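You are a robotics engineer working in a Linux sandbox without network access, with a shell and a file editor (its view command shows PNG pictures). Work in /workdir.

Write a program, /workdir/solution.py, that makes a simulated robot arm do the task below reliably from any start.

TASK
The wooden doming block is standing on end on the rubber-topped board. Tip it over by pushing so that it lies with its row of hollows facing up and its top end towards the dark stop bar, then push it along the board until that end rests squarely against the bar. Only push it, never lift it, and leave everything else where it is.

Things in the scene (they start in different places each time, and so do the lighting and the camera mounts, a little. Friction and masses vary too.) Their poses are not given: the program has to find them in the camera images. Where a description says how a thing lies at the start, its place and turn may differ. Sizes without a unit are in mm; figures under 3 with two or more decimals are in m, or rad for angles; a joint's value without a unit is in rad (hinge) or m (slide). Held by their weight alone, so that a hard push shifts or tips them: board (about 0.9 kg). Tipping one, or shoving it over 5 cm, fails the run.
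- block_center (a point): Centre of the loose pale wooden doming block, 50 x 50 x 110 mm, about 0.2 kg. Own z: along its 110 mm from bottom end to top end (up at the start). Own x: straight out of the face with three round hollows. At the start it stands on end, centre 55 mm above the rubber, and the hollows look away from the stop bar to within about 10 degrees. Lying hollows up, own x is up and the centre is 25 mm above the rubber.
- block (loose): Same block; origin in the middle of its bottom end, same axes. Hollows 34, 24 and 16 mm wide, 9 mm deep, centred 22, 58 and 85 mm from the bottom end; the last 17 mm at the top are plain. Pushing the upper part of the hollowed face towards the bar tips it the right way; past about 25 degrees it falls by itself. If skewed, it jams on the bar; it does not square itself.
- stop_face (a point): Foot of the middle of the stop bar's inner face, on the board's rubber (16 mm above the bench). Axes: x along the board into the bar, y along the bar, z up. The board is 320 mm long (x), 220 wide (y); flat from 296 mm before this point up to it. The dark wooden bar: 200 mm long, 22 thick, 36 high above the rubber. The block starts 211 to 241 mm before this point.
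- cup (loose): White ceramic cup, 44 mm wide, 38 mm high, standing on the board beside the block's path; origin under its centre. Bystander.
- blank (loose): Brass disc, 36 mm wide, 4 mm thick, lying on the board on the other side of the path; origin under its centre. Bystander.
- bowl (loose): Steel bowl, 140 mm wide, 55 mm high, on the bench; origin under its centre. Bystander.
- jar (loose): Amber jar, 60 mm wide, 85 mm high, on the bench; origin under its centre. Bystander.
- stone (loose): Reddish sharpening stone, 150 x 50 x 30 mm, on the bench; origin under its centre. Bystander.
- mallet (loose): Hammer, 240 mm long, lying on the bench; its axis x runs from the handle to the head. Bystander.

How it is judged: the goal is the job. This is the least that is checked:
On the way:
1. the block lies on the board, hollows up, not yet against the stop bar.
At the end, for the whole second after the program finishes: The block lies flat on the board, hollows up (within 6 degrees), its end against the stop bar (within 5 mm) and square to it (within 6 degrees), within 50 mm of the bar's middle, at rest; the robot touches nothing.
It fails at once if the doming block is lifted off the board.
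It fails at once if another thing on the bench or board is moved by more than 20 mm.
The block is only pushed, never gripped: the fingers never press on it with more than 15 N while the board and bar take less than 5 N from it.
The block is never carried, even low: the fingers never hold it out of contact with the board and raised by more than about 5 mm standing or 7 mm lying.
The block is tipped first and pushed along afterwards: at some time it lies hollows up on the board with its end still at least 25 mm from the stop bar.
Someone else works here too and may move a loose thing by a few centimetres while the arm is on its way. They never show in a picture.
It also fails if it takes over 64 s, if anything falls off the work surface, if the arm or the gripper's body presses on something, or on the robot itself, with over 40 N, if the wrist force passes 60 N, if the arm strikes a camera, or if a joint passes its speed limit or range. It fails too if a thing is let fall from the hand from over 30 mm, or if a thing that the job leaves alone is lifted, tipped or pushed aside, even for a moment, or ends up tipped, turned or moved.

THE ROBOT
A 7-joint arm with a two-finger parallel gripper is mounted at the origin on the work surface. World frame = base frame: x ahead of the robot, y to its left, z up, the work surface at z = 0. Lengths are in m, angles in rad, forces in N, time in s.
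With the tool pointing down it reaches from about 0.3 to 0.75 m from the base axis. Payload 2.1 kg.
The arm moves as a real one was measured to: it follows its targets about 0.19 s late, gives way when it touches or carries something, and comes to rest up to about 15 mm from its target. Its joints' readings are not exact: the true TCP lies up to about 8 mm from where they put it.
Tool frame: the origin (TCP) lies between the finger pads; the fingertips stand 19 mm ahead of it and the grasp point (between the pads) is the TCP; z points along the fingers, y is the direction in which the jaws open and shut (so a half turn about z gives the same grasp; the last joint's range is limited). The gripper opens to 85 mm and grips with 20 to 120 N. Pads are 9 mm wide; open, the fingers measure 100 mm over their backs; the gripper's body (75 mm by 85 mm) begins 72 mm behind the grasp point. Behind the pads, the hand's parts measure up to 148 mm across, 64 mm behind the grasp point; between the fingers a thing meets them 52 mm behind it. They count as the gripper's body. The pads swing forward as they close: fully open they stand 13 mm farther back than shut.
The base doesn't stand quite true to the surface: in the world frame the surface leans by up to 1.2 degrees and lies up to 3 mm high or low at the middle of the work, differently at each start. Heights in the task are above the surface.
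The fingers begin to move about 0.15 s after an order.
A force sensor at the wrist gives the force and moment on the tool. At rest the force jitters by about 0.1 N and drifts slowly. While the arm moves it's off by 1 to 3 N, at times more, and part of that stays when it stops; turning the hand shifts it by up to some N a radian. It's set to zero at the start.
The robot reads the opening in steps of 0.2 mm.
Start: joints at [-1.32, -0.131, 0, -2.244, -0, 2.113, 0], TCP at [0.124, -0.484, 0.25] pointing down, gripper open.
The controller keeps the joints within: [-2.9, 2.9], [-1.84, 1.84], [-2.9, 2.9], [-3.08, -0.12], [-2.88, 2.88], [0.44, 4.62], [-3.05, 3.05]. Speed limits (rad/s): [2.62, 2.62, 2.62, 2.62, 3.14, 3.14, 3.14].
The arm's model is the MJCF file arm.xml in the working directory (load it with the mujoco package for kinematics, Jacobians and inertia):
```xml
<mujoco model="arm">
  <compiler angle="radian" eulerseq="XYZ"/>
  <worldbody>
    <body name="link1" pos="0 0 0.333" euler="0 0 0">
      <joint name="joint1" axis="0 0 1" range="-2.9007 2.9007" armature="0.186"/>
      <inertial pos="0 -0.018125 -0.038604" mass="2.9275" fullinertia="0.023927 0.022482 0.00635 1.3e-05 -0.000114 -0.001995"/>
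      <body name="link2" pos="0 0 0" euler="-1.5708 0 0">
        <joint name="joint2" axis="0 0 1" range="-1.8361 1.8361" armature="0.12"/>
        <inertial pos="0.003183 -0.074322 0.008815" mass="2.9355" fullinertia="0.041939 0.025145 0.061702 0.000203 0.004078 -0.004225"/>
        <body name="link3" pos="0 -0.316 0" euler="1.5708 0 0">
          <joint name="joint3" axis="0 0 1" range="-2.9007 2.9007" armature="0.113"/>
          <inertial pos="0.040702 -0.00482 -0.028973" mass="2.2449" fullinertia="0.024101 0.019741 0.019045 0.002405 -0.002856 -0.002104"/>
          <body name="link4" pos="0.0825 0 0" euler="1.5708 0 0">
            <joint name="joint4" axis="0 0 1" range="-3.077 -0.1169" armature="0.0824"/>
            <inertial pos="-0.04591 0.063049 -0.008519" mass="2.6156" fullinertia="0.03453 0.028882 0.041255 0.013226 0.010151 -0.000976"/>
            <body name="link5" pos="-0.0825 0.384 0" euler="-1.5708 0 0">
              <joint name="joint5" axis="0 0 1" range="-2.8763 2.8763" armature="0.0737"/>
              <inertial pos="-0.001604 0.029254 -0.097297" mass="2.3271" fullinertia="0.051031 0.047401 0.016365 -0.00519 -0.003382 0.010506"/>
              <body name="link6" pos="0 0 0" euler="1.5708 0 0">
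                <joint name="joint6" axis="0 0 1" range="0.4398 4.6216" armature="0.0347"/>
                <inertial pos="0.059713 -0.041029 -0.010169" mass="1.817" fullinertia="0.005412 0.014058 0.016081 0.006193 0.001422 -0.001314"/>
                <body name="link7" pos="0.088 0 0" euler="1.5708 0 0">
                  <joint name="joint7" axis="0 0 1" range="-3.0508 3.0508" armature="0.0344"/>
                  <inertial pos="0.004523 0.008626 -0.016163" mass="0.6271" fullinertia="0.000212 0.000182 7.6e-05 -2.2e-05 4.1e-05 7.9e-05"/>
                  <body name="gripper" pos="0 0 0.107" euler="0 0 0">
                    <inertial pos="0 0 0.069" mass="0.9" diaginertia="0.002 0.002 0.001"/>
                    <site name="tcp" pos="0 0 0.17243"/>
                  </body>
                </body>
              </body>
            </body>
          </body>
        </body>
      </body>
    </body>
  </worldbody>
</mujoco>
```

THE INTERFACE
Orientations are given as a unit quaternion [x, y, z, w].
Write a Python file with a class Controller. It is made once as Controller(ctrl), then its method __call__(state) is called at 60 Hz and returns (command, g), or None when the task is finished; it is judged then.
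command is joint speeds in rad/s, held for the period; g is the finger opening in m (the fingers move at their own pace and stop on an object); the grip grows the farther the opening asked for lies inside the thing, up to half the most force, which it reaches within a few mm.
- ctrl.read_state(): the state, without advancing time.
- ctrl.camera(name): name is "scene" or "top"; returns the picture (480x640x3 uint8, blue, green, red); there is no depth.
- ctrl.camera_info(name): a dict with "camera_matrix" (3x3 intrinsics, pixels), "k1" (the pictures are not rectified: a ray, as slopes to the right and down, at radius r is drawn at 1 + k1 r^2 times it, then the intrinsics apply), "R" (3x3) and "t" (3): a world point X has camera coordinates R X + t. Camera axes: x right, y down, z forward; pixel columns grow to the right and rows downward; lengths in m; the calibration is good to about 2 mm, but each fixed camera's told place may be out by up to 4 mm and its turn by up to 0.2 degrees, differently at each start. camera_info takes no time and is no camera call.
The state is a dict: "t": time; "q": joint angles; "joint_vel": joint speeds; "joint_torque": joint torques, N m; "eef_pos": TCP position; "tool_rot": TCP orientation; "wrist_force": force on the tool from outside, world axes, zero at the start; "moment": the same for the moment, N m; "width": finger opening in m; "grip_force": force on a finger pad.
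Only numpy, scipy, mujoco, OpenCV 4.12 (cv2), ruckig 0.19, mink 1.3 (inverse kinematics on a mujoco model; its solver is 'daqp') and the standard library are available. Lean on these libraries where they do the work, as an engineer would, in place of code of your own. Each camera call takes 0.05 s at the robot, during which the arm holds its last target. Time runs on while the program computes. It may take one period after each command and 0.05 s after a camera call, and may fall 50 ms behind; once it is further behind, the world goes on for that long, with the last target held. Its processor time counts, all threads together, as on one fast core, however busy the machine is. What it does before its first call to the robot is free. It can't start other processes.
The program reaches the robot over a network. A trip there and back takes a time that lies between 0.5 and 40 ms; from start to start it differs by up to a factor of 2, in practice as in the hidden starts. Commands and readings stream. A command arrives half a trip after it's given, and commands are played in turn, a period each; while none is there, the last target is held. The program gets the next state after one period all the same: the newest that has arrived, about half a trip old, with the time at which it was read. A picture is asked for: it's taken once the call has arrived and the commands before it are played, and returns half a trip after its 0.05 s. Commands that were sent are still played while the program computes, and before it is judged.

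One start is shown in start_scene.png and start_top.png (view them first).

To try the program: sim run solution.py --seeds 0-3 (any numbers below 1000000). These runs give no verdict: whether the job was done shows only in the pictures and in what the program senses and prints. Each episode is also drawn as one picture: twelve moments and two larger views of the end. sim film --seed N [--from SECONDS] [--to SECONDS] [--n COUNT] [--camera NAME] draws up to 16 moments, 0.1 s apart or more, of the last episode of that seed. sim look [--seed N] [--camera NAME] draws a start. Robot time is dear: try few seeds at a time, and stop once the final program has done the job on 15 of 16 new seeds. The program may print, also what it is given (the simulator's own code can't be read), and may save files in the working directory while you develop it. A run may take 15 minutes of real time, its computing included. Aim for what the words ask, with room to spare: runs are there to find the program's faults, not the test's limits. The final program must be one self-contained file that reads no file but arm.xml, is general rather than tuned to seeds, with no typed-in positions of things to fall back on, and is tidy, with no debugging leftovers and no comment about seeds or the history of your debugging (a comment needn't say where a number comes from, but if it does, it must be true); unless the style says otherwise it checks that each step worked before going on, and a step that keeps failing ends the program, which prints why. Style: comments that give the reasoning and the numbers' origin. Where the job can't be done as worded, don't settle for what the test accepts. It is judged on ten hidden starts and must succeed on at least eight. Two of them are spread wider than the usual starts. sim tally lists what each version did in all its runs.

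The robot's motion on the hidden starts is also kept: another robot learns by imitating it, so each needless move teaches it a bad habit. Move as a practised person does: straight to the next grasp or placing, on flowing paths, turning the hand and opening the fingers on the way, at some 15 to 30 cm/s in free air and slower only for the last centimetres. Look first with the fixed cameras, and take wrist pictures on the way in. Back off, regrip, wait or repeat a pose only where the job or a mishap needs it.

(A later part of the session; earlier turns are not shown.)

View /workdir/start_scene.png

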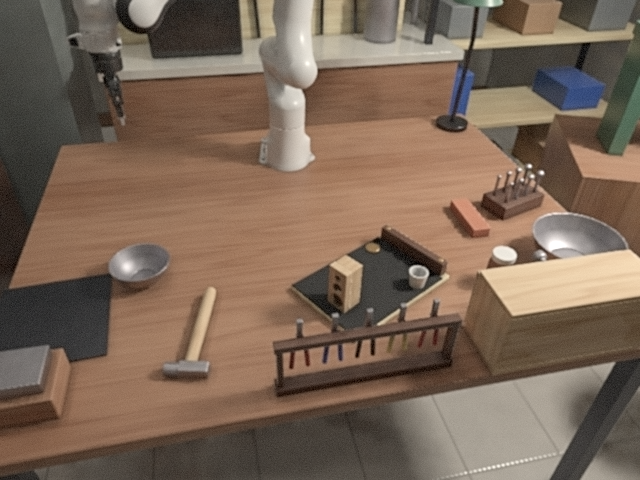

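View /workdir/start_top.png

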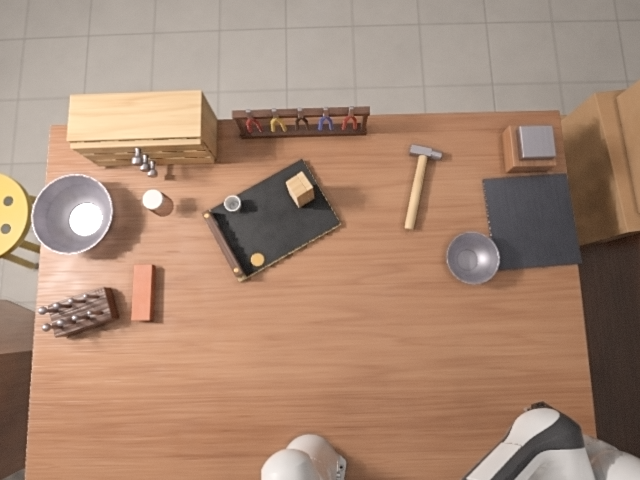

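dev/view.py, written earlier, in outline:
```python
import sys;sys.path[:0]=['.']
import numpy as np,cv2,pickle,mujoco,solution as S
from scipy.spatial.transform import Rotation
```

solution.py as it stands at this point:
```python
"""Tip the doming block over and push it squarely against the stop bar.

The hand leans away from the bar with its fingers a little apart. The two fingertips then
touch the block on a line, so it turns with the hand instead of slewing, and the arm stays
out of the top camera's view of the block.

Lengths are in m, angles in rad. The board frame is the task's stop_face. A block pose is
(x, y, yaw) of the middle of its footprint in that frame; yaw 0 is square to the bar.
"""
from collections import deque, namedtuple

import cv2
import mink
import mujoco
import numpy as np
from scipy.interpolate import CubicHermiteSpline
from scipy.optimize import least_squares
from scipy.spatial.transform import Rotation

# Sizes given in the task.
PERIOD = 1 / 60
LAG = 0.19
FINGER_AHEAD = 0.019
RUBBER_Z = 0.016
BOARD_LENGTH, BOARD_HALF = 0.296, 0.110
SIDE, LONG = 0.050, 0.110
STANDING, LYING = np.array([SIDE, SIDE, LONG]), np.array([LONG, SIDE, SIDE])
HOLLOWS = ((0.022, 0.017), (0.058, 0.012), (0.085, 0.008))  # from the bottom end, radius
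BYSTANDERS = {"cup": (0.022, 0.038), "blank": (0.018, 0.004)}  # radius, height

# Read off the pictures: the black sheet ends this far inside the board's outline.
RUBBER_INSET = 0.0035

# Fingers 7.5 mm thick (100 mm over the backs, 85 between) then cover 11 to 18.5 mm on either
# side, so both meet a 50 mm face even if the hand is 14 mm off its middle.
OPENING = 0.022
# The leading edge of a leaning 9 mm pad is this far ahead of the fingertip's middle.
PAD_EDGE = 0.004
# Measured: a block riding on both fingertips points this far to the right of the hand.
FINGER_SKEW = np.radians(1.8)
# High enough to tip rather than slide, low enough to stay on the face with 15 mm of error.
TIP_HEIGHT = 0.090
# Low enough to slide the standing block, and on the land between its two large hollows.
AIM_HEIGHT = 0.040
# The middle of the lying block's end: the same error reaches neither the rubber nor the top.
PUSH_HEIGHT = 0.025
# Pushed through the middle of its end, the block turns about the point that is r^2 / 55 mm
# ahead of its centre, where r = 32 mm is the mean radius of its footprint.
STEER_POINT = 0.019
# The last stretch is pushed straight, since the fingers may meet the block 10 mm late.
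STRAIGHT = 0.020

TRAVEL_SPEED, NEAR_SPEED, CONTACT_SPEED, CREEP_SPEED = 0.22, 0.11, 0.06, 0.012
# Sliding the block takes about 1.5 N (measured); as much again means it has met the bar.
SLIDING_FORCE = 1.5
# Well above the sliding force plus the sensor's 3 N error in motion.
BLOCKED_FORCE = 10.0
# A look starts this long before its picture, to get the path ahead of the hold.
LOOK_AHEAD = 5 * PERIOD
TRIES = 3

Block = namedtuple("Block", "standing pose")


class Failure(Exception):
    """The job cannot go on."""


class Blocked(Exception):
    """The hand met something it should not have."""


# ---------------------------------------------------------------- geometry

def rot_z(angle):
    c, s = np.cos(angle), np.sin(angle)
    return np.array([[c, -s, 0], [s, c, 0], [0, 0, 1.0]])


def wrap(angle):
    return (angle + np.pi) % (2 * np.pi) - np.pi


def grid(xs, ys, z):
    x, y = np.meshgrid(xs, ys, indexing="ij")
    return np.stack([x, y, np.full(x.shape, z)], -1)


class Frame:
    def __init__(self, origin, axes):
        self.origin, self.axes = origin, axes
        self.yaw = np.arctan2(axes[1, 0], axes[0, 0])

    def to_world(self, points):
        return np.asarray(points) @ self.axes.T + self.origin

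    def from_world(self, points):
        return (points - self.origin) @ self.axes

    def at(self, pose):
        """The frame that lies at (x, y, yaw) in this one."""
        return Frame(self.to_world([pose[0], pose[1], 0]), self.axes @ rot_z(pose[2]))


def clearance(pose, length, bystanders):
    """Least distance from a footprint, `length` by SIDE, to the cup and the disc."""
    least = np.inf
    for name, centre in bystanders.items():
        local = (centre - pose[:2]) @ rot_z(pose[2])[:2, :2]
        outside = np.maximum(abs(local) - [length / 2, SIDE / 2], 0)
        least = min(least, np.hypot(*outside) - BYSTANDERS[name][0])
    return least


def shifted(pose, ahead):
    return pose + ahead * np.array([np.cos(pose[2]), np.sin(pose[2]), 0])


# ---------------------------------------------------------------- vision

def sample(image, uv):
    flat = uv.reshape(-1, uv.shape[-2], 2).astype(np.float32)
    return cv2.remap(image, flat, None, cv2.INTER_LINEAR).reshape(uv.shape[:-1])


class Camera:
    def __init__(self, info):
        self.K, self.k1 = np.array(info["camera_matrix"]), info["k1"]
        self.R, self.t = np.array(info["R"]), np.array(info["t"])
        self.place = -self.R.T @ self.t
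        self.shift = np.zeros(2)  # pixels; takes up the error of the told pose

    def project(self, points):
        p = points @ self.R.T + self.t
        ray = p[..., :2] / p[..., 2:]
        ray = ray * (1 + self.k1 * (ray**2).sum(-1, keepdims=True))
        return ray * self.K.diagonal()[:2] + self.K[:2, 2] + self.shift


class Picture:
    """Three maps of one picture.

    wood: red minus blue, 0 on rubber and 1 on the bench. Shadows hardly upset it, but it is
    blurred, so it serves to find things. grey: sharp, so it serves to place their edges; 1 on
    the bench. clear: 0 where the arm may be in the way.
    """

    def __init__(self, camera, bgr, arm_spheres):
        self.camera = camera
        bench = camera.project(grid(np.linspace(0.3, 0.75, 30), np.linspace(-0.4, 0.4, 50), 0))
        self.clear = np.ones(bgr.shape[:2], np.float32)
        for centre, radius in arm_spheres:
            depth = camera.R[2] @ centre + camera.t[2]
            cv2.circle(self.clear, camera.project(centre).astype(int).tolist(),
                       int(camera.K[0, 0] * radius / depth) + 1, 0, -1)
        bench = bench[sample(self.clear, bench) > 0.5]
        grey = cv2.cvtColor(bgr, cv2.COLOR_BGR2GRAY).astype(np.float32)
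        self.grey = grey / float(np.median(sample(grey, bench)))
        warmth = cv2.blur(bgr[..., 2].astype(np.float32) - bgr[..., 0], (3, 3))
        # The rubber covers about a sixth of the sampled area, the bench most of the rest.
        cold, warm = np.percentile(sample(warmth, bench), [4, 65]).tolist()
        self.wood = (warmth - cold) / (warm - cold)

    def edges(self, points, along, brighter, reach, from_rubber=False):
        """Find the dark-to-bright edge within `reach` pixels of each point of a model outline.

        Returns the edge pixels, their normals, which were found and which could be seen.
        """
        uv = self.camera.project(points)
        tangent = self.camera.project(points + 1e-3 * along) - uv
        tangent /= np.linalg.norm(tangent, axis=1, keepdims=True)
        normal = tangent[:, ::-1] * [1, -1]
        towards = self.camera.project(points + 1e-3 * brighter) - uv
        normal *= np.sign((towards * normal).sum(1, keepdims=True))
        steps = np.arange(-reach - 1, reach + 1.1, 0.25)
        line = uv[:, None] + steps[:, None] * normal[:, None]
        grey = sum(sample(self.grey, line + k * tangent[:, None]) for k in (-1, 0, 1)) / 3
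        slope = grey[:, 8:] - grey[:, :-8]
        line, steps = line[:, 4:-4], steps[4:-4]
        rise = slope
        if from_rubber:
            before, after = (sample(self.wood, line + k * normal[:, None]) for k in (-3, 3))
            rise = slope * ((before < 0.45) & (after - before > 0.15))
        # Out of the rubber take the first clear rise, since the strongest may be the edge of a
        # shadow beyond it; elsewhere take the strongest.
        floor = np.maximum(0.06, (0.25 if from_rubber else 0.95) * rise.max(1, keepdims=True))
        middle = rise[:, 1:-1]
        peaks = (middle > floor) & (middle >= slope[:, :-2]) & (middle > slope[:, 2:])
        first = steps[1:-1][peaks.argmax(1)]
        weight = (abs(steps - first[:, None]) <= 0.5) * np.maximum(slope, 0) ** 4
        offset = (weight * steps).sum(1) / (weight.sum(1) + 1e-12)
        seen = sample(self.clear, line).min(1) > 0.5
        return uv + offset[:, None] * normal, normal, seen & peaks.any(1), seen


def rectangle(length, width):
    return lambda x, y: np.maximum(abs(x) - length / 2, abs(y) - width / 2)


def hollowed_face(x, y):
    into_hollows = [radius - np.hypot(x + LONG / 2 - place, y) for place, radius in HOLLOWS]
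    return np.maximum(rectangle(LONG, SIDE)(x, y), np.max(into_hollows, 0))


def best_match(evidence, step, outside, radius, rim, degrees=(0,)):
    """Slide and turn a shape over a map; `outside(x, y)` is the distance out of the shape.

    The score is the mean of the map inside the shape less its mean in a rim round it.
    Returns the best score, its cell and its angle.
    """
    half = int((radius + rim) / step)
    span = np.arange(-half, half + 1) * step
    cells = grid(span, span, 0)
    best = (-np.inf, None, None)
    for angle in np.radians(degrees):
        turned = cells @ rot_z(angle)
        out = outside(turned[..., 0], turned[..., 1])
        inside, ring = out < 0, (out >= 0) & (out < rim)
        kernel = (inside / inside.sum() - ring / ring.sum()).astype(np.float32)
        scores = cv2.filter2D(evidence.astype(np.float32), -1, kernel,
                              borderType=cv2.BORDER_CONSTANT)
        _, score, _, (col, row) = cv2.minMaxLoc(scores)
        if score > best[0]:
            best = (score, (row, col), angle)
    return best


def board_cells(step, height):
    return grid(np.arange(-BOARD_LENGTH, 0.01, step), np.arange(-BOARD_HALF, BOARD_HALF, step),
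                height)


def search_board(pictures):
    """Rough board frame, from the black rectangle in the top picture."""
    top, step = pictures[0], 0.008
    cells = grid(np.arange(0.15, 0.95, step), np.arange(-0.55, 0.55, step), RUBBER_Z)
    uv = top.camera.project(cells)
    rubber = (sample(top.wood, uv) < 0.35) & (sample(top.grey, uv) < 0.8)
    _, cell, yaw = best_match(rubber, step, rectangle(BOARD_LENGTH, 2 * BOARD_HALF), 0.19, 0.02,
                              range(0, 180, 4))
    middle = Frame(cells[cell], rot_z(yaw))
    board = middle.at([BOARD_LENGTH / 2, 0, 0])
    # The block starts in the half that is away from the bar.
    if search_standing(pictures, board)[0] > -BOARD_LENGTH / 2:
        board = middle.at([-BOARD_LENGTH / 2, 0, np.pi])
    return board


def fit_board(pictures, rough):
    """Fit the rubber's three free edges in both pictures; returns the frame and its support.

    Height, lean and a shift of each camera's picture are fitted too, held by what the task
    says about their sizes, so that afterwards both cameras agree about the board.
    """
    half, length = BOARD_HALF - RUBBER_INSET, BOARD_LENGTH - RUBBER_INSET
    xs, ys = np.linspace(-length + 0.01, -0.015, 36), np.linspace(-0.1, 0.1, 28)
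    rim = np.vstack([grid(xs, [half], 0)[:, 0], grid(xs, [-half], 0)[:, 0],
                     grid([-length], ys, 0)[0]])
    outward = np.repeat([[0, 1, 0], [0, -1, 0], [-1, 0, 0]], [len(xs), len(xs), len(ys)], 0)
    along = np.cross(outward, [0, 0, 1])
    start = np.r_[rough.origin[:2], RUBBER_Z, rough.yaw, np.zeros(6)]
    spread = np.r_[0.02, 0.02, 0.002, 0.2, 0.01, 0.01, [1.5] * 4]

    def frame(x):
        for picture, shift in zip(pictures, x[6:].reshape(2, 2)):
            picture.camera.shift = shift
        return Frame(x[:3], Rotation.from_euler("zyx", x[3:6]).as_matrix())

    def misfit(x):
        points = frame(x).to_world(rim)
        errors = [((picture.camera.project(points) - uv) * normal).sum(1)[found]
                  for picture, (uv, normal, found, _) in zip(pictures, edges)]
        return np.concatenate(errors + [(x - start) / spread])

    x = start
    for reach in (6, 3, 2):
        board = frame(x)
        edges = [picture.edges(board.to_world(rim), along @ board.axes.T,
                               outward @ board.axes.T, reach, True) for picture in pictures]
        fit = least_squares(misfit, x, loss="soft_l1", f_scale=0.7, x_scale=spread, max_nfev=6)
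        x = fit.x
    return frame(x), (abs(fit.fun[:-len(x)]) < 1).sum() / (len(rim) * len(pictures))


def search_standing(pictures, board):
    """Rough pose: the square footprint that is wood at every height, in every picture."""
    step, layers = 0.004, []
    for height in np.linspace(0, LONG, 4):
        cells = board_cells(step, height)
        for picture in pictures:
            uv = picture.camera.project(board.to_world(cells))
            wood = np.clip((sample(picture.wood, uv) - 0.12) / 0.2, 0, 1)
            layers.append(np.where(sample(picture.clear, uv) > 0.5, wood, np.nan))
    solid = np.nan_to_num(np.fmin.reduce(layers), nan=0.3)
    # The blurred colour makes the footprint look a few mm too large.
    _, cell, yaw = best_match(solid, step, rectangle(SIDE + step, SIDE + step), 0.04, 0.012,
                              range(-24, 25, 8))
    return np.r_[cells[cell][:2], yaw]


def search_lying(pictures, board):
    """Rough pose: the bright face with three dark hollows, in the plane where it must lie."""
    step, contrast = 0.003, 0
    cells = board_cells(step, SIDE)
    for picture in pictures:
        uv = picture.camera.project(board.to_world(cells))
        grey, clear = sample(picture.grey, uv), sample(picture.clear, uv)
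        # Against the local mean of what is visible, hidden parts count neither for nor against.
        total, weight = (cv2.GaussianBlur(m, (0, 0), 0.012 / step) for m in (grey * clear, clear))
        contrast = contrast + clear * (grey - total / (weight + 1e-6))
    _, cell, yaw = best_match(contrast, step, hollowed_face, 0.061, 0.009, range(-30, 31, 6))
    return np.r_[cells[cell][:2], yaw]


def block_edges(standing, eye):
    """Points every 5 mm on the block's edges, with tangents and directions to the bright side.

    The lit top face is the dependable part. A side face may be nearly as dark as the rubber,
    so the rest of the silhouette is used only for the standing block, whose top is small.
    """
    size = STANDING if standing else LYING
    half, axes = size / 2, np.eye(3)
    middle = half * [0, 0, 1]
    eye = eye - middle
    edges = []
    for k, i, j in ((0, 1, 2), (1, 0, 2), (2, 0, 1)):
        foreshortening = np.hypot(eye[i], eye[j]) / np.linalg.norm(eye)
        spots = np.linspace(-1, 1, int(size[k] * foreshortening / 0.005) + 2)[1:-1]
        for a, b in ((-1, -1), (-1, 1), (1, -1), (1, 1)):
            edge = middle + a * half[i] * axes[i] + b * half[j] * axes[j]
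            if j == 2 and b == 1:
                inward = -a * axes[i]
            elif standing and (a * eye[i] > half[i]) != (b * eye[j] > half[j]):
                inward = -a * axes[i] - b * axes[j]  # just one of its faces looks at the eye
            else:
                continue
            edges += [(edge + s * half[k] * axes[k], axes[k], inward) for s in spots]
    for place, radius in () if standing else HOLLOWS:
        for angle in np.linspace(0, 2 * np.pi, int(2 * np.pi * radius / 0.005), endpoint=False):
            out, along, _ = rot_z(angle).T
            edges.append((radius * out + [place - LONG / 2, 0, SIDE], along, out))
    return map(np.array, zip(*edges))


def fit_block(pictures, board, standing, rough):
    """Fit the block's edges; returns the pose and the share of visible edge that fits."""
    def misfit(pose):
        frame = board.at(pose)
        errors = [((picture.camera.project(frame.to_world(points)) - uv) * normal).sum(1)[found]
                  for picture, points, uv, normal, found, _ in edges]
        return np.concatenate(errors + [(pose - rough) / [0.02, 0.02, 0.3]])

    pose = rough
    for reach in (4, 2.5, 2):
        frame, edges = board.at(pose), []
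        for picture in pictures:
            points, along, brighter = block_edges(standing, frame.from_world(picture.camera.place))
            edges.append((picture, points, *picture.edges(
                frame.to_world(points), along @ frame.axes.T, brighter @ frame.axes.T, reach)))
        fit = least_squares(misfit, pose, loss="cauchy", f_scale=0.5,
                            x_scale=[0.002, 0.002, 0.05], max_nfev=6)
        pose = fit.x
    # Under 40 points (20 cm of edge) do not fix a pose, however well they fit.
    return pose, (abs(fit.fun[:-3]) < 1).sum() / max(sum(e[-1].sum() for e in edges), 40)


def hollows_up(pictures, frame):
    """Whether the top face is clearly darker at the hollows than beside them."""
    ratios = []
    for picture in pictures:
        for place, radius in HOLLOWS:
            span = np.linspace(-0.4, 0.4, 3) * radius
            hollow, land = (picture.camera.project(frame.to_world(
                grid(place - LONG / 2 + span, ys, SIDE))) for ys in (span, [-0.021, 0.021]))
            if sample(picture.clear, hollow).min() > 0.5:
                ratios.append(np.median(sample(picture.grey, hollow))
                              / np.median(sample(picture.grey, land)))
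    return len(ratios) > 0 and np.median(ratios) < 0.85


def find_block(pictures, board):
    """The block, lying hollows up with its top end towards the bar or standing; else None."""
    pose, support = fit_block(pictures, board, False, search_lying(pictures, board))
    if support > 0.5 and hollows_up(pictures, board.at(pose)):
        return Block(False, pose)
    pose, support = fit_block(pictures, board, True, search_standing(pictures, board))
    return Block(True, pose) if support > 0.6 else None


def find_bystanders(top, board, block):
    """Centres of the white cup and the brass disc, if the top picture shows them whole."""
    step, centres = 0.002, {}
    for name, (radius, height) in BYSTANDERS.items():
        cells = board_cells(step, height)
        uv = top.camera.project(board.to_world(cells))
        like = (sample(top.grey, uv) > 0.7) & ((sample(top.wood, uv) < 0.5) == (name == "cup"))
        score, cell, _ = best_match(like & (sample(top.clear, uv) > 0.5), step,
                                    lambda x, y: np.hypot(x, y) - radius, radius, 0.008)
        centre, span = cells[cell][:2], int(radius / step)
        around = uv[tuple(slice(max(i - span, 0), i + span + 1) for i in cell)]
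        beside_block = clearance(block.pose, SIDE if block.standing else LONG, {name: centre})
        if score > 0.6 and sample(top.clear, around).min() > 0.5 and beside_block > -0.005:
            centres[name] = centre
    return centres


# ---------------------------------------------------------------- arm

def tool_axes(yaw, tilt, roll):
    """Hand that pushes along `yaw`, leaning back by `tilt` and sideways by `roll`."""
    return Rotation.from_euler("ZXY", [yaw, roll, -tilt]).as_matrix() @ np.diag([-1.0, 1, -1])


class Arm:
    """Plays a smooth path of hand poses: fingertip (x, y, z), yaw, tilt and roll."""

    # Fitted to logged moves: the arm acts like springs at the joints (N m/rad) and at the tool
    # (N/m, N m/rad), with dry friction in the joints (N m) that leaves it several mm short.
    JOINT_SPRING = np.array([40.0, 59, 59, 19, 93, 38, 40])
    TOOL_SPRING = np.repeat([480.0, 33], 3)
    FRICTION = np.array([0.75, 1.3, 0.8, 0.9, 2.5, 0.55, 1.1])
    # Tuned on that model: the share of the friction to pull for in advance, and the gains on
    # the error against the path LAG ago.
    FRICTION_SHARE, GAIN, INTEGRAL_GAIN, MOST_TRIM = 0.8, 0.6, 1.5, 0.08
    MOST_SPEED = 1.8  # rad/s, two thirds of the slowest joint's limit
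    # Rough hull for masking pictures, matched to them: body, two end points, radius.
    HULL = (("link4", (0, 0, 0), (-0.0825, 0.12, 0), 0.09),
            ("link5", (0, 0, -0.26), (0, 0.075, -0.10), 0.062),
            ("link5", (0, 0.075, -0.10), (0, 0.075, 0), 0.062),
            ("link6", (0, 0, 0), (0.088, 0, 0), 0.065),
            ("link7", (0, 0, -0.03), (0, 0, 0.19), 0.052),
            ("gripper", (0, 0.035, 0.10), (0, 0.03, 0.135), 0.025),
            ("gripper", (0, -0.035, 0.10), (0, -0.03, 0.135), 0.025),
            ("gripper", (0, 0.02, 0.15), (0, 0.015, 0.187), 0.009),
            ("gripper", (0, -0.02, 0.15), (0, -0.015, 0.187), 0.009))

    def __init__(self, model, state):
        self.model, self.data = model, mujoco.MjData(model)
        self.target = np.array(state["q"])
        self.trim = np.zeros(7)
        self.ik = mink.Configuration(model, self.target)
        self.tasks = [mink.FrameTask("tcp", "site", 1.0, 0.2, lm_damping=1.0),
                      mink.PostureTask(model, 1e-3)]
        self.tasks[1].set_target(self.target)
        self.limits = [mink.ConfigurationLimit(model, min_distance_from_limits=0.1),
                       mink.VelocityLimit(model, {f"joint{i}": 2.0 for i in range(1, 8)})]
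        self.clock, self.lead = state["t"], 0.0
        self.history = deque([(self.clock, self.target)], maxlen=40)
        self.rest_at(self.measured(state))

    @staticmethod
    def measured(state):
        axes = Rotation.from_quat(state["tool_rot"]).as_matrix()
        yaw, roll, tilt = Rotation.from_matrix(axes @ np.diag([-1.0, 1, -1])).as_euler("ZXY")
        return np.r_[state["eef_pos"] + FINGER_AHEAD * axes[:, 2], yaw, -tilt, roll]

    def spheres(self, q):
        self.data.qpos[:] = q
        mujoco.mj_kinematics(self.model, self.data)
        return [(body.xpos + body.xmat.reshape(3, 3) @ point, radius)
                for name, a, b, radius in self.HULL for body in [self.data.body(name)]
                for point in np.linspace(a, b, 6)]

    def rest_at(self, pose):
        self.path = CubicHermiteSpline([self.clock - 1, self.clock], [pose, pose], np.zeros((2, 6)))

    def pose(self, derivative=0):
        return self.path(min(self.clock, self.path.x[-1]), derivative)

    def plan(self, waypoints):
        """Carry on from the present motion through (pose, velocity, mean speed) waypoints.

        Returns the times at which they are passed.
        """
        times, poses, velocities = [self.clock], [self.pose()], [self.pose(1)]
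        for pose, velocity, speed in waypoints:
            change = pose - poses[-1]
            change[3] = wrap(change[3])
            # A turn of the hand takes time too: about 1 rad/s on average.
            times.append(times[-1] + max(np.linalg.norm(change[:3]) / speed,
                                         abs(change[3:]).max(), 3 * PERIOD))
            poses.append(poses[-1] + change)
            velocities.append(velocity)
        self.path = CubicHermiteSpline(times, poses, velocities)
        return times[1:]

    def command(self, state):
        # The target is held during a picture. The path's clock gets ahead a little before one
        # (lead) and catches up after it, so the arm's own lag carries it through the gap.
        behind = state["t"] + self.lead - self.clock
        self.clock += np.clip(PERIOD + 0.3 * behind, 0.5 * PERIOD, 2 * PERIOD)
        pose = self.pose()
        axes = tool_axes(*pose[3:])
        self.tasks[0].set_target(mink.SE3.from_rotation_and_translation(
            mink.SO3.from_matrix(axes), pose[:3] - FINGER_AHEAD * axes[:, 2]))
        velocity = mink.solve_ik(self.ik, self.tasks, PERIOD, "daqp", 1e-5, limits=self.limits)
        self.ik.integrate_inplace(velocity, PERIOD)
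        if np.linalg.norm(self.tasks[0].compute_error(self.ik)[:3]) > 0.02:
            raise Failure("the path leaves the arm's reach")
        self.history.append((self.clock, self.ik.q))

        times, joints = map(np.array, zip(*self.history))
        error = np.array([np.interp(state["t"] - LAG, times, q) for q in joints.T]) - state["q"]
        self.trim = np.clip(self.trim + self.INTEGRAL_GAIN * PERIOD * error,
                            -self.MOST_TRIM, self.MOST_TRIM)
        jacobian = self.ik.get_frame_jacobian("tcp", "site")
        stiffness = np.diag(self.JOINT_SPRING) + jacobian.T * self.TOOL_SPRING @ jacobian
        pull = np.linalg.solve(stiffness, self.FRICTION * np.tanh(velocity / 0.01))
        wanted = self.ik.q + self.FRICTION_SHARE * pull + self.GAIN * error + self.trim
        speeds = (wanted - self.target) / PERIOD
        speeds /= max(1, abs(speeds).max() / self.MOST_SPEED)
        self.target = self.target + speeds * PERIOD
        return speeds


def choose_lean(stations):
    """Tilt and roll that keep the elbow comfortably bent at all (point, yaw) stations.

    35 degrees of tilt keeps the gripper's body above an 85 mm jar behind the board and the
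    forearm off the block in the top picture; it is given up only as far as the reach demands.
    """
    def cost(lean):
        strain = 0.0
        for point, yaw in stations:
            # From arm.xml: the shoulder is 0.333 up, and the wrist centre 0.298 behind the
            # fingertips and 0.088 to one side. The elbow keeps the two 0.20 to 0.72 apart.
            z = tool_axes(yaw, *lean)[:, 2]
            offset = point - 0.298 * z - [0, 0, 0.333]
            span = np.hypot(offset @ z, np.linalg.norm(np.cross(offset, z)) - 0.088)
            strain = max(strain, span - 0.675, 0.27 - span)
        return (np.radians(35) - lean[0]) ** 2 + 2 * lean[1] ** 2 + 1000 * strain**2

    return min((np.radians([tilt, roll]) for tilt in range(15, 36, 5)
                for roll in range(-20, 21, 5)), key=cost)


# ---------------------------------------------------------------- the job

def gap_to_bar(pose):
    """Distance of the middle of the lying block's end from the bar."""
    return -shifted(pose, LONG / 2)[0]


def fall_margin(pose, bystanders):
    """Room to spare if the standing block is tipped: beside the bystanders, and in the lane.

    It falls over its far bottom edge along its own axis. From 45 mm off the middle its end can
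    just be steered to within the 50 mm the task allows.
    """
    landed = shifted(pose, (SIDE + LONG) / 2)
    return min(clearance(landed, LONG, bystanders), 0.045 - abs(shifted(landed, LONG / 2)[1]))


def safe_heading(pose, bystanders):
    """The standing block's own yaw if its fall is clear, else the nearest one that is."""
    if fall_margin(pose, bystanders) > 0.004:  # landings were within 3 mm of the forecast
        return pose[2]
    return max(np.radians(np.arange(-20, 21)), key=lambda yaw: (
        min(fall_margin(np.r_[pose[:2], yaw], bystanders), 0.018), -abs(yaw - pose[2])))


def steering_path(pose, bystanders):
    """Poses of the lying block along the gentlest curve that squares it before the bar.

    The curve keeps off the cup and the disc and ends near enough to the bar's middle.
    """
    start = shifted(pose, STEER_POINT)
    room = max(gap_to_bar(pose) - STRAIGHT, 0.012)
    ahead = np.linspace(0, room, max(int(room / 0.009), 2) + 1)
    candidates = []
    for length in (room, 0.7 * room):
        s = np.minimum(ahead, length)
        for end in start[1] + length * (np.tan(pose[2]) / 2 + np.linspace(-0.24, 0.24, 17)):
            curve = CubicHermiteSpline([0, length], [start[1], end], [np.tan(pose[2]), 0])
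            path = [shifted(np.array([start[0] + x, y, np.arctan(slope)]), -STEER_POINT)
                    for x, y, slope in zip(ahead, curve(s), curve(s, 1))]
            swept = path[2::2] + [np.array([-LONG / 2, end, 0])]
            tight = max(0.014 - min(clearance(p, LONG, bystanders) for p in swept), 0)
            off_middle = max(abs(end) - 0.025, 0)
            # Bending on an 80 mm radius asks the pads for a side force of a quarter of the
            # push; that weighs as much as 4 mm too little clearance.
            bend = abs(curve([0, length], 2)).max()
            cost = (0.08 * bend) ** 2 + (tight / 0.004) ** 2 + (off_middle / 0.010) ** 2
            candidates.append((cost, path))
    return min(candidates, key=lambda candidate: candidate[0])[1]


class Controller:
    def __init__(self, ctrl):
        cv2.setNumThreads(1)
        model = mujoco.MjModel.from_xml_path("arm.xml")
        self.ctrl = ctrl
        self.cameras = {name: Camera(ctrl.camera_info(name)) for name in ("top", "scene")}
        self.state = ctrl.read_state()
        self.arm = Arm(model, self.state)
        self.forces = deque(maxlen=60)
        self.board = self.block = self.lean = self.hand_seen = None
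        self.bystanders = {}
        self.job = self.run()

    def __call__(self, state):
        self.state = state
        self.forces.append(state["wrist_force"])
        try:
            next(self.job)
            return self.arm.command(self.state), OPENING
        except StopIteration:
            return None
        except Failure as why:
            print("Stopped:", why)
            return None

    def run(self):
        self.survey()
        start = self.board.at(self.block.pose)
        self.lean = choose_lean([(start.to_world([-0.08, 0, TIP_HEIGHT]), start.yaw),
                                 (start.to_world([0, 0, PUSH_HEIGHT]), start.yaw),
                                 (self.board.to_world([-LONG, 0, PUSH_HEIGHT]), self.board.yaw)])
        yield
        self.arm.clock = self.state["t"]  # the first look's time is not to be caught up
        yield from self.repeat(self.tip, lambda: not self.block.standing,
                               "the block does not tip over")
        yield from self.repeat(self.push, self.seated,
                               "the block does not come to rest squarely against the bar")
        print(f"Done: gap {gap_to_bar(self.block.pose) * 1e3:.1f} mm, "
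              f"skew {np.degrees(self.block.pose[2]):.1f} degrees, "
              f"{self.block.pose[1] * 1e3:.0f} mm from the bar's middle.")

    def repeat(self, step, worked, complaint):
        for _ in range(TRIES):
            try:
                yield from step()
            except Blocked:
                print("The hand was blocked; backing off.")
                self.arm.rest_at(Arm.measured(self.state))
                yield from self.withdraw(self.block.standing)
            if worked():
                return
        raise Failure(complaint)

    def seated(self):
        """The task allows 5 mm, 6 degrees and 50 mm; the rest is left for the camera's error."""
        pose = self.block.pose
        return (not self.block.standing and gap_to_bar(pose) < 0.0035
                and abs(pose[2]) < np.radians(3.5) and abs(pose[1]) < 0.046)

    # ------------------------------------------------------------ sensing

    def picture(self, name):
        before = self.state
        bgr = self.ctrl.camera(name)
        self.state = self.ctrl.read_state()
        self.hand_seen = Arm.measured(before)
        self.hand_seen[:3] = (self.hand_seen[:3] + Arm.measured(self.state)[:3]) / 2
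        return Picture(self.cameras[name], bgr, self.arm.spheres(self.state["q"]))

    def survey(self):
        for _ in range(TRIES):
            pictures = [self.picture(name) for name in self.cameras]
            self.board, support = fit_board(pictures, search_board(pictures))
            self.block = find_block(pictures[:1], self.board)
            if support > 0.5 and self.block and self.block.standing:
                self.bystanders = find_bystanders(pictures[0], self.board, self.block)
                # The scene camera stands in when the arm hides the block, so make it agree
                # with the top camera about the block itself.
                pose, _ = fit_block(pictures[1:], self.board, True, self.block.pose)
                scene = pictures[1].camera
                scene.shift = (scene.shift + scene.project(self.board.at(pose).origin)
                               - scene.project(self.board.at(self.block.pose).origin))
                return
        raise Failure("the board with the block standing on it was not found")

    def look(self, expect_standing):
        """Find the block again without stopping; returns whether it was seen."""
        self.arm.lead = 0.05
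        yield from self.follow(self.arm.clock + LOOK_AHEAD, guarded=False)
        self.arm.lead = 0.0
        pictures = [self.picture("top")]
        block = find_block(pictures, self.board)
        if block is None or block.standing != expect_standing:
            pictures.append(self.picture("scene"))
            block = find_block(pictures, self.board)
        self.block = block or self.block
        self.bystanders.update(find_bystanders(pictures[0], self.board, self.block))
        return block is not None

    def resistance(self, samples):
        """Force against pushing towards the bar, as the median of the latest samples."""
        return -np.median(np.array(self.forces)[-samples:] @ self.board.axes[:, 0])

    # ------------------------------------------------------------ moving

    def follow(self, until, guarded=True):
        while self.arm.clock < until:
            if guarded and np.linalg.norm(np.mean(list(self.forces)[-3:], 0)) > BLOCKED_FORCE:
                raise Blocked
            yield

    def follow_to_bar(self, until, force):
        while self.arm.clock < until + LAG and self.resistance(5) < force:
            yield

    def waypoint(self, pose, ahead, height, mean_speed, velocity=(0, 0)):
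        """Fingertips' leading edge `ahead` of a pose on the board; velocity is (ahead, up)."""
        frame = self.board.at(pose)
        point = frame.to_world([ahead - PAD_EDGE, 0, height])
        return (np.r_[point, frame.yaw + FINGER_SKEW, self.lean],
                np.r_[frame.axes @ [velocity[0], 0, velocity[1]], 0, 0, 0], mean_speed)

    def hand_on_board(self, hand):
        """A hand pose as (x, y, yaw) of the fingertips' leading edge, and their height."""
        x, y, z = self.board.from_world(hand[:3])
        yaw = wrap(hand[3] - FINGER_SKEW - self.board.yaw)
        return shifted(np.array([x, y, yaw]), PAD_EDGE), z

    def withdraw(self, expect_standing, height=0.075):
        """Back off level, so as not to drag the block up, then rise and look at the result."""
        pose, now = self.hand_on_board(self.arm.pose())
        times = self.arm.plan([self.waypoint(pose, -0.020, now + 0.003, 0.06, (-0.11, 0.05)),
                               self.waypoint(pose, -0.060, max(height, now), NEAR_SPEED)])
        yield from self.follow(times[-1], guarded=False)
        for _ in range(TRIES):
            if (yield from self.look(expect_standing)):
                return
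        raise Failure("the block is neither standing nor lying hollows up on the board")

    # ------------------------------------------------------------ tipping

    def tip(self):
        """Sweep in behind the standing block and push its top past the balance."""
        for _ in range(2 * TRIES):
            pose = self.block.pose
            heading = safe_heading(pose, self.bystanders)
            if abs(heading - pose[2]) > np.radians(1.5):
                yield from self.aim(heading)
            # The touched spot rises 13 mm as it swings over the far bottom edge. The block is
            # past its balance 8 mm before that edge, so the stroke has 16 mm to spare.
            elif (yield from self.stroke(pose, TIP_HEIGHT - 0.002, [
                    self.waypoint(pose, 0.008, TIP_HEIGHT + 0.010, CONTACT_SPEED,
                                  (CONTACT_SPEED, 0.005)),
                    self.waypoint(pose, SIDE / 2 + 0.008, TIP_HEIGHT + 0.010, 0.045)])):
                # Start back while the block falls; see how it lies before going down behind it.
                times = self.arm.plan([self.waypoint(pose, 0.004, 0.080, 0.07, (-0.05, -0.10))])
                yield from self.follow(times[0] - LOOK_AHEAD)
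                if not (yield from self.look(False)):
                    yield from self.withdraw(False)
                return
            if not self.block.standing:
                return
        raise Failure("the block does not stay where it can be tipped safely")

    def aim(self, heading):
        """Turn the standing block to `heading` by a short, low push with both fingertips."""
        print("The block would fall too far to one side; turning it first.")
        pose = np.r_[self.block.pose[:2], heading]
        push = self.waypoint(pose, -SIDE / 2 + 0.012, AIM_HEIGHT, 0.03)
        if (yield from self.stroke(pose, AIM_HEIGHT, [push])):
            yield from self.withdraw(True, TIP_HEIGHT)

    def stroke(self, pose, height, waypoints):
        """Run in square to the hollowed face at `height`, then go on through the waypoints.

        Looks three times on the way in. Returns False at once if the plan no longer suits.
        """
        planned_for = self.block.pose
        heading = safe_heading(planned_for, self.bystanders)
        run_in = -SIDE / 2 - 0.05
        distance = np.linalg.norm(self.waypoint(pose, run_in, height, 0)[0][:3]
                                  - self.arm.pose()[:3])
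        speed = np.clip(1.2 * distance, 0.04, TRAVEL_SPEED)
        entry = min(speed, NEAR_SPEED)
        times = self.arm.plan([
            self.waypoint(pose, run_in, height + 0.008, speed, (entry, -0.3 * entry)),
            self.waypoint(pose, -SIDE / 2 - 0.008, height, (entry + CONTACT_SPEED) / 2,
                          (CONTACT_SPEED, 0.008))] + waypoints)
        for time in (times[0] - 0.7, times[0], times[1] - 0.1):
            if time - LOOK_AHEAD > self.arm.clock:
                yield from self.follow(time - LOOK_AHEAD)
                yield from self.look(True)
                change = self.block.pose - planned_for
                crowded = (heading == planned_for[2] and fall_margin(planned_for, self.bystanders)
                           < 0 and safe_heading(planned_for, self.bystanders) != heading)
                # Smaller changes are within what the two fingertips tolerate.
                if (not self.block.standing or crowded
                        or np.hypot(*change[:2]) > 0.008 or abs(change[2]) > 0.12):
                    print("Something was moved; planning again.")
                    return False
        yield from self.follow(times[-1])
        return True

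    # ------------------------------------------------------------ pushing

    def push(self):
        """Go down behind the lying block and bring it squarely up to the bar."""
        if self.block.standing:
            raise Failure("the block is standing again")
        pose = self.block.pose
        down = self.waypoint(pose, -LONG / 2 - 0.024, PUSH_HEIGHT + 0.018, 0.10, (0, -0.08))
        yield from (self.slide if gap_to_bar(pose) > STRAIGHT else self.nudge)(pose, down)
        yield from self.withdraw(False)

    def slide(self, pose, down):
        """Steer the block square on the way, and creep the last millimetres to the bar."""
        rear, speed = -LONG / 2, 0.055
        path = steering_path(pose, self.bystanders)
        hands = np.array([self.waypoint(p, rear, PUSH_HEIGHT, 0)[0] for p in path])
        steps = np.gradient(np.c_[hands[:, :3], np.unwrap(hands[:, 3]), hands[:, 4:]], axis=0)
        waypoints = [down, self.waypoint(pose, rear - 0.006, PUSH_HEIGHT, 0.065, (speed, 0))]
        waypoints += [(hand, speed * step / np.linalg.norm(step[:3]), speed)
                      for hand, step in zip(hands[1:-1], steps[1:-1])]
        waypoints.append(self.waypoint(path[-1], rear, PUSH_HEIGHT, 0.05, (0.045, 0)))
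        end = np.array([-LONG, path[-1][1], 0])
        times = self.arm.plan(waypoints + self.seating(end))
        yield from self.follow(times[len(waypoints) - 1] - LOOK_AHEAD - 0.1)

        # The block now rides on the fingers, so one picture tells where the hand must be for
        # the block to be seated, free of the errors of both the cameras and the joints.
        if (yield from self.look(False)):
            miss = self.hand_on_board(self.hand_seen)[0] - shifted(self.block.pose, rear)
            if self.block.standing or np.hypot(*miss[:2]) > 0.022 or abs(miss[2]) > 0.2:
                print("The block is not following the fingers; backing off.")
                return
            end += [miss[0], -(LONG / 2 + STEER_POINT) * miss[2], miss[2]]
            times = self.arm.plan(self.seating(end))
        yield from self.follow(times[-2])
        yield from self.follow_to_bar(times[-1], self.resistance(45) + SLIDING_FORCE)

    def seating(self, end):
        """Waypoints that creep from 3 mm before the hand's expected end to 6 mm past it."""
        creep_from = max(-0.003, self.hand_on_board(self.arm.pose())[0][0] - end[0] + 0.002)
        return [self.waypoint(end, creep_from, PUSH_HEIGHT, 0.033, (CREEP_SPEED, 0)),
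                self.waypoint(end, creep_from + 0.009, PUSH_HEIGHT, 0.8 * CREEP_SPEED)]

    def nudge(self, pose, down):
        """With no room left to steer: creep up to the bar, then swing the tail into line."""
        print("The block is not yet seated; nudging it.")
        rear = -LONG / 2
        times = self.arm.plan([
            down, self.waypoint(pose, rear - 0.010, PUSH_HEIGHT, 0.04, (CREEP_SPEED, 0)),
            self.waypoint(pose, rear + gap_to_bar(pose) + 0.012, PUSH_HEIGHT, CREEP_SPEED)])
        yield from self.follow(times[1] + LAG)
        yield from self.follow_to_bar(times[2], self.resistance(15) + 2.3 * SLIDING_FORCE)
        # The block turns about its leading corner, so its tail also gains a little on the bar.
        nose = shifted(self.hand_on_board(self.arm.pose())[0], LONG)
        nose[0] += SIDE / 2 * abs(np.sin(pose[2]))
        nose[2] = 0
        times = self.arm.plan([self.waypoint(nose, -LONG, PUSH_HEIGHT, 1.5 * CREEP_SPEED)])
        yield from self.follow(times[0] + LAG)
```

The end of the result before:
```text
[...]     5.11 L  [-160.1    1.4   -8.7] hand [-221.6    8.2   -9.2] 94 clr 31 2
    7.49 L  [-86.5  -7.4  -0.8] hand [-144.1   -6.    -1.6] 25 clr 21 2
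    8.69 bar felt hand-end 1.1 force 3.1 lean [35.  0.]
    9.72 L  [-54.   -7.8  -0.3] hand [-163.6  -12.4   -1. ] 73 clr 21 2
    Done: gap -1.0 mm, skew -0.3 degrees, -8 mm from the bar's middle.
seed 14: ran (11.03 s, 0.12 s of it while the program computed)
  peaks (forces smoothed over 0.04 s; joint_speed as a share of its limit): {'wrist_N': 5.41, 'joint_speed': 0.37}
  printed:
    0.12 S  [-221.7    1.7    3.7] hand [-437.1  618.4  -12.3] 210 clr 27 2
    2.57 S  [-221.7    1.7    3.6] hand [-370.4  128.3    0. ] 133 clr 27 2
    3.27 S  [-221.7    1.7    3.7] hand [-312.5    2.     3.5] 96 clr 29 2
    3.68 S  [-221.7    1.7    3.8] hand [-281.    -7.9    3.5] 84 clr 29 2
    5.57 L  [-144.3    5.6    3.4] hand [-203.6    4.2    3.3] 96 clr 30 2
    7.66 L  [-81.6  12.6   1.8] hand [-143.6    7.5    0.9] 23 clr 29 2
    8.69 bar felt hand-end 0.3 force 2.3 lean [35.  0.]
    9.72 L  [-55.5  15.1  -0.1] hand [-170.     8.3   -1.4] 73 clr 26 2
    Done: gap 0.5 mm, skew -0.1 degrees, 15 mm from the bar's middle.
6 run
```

```bash
cd /workdir; python - <<'E'
s=open('solution.py').read()
s=s.replace('''        self.tasks = [mink.FrameTask("tcp", "site", 1.0, 0.2, lm_damping=1.0),
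                      mink.PostureTask(model, 1e-3)]
''','''        # The elbow is straight at -0.47. It is kept 0.35 from there, and since the hand's
        # attitude weighs little, it is the lean that gives way at the edge of the reach.
        model.jnt_range[3, 1] = -0.72
        self.tasks = [mink.FrameTask("tcp", "site", 1.0, 0.05), mink.PostureTask(model, 1e-3)]
''')
s=s.replace("start.to_world([-0.08, 0, TIP_HEIGHT])","start.to_world([-0.04, 0, TIP_HEIGHT])")
s=s.replace('''# Well above the sliding force plus the sensor's 3 N error in motion.
BLOCKED_FORCE = 10.0''','''# A jump in force well above the sliding force plus the sensor's 3 N error in motion.
BLOCKED_FORCE = 7.0''')
s=s.replace('''            if guarded and np.linalg.norm(np.mean(list(self.forces)[-3:], 0)) > BLOCKED_FORCE:
''','''            # Measured against the last second, because the sensor's zero wanders by some N.
            forces = np.array(self.forces)
            jump = np.linalg.norm(forces[-3:].mean(0) - np.median(forces, 0))
            if guarded and jump > BLOCKED_FORCE:
''')
open('solution.py','w').write(s)
E
OMP_NUM_THREADS=1 python dev/mock.py | grep -v Done
cat > dev/speed.py <<'E'
from view import *
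W=1500;out=[]
for s in sys.argv[1:]:
    d,b,C,arm=load(s);L=d['log'];T=np.array([l[0]['t'] for l in L]);X=b.from_world(np.array([S.Arm.measured(l[0])[:3] for l in L]));F=np.array([l[0]['wrist_force'] for l in L])@b.axes
    k=np.r_[True,np.diff(T)>1e-4];T,X,F=T[k],X[k],F[k];V=np.linalg.norm(X[2:]-X[:-2],axis=1)/(T[2:]-T[:-2])
    im=np.full((300,W+450,3),255,np.uint8);tm=max(11,T[-1])
    for v in(.1,.2,.3):cv2.line(im,(0,int(290-v*800)),(W,int(290-v*800)),(220,220,220))
    for t in range(int(tm)+1):cv2.line(im,(int(t*W/tm),0),(int(t*W/tm),300),(220,220,220))
    cv2.polylines(im,[np.c_[T[1:-1]*W/tm,290-V*800].astype(np.int32)],0,(0,0,0))
    for j,c in((0,(0,0,255)),(2,(255,150,0))):cv2.polylines(im,[np.c_[T*W/tm,110-F[:,j]*16].astype(np.int32)],0,c)
    n=X[:,0]>-.36;cv2.polylines(im,[np.c_[W+(X[n,0]+.36)*1700,290-X[n,2]*1700].astype(np.int32)],0,(0,0,0));cv2.polylines(im,[np.c_[W+(X[n,0]+.36)*1700,90-X[n,1]*1700].astype(np.int32)],0,(0,150,0))
    cv2.putText(im,s,(5,20),0,.6,(0,0,0));out.append(im);print(s,'cpu max %.0f ms'%(1e3*max(l[4] for l in L[1:])),'first %.0f'%(1e3*L[0][4]),'median %.1f'%(1e3*np.median([l[4] for l in L])))
cv2.imwrite('dev/z.png',np.vstack(out))
E
python dev/speed.py 5 11 12 13 14; ls pics | tail -8
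```

View /workdir/dev/z.png

```text
0.44 0.18 45 T 10.2 lean [15. 20.] err [8.79 2.35 2.99] vmax 0.34 margin [1.58 1.09 2.1  0.11 1.91 1.44 0.98] qd 0.96
0.44 0.18 135 T 10.8 lean [35.  0.] err [8.75 5.38 5.13] vmax 0.34 margin [1.58 1.04 2.28 0.78 2.57 1.09 2.35] qd 0.88
0.44 -0.18 45 T 8.8 lean [35.  0.] err [5.26 4.68 5.99] vmax 0.33 margin [1.58 1.58 2.52 0.49 1.83 1.55 2.11] qd 1.38
0.44 -0.18 135 T 9.8 lean [25.  0.] err [14.61  3.87 10.59] vmax 0.34 margin [1.58 0.82 2.56 0.7  2.78 0.94 2.77] qd 1.40
0.44 0 45 T 9.5 lean [25. 15.] err [4.96 3.94 3.79] vmax 0.37 margin [1.58 1.47 2.41 0.26 1.93 1.54 1.54] qd 1.05
0.66 0.18 135 T 11.5 lean [ 15. -20.] err [4.91 6.17 9.49] vmax 0.34 margin [1.58 0.73 2.37 0.66 2.63 1.38 2.45] qd 1.33
0.66 0 130 T 11.0 lean [ 15. -20.] err [5.35 5.71 9.9 ] vmax 0.34 margin [1.58 0.73 2.41 0.66 2.59 1.32 2.64] qd 1.48
0.64 -0.14 125 T 10.6 lean [ 15. -20.] err [6.23 5.07 4.51] vmax 0.34 margin [1.58 0.73 2.47 0.66 2.59 1.27 2.75] qd 1.55
0.66 0.18 45 T 10.7 lean [35.  0.] err [6.37 4.82 4.17] vmax 0.31 margin [1.58 1.22 2.18 0.32 1.27 1.5  1.44] qd 1.12
0.66 -0.18 45 T 9.6 lean [35.  0.] err [4.49 5.09 4.81] vmax 0.36 margin [1.58 1.14 2.57 0.83 2.03 1.54 1.71] qd 0.94
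0.642 0.025 121 T 10.9 lean [ 15. -10.] err [8.7  8.08 8.83] vmax 0.34 margin [1.58 0.78 2.48 0.66 2.71 1.26 2.28] qd 1.21
5 cpu max 38 ms first 118 median 0.0
11 cpu max 40 ms first 128 median 0.0
12 cpu max 38 ms first 130 median 0.0
13 cpu max 39 ms first 128 median 0.0
14 cpu max 39 ms first 134 median 0.0
film_44_13.png
film_44_14.png
film_44_5.png
look_1.png
look_2.png
look_3.png
look_4.png
look_5.png
```

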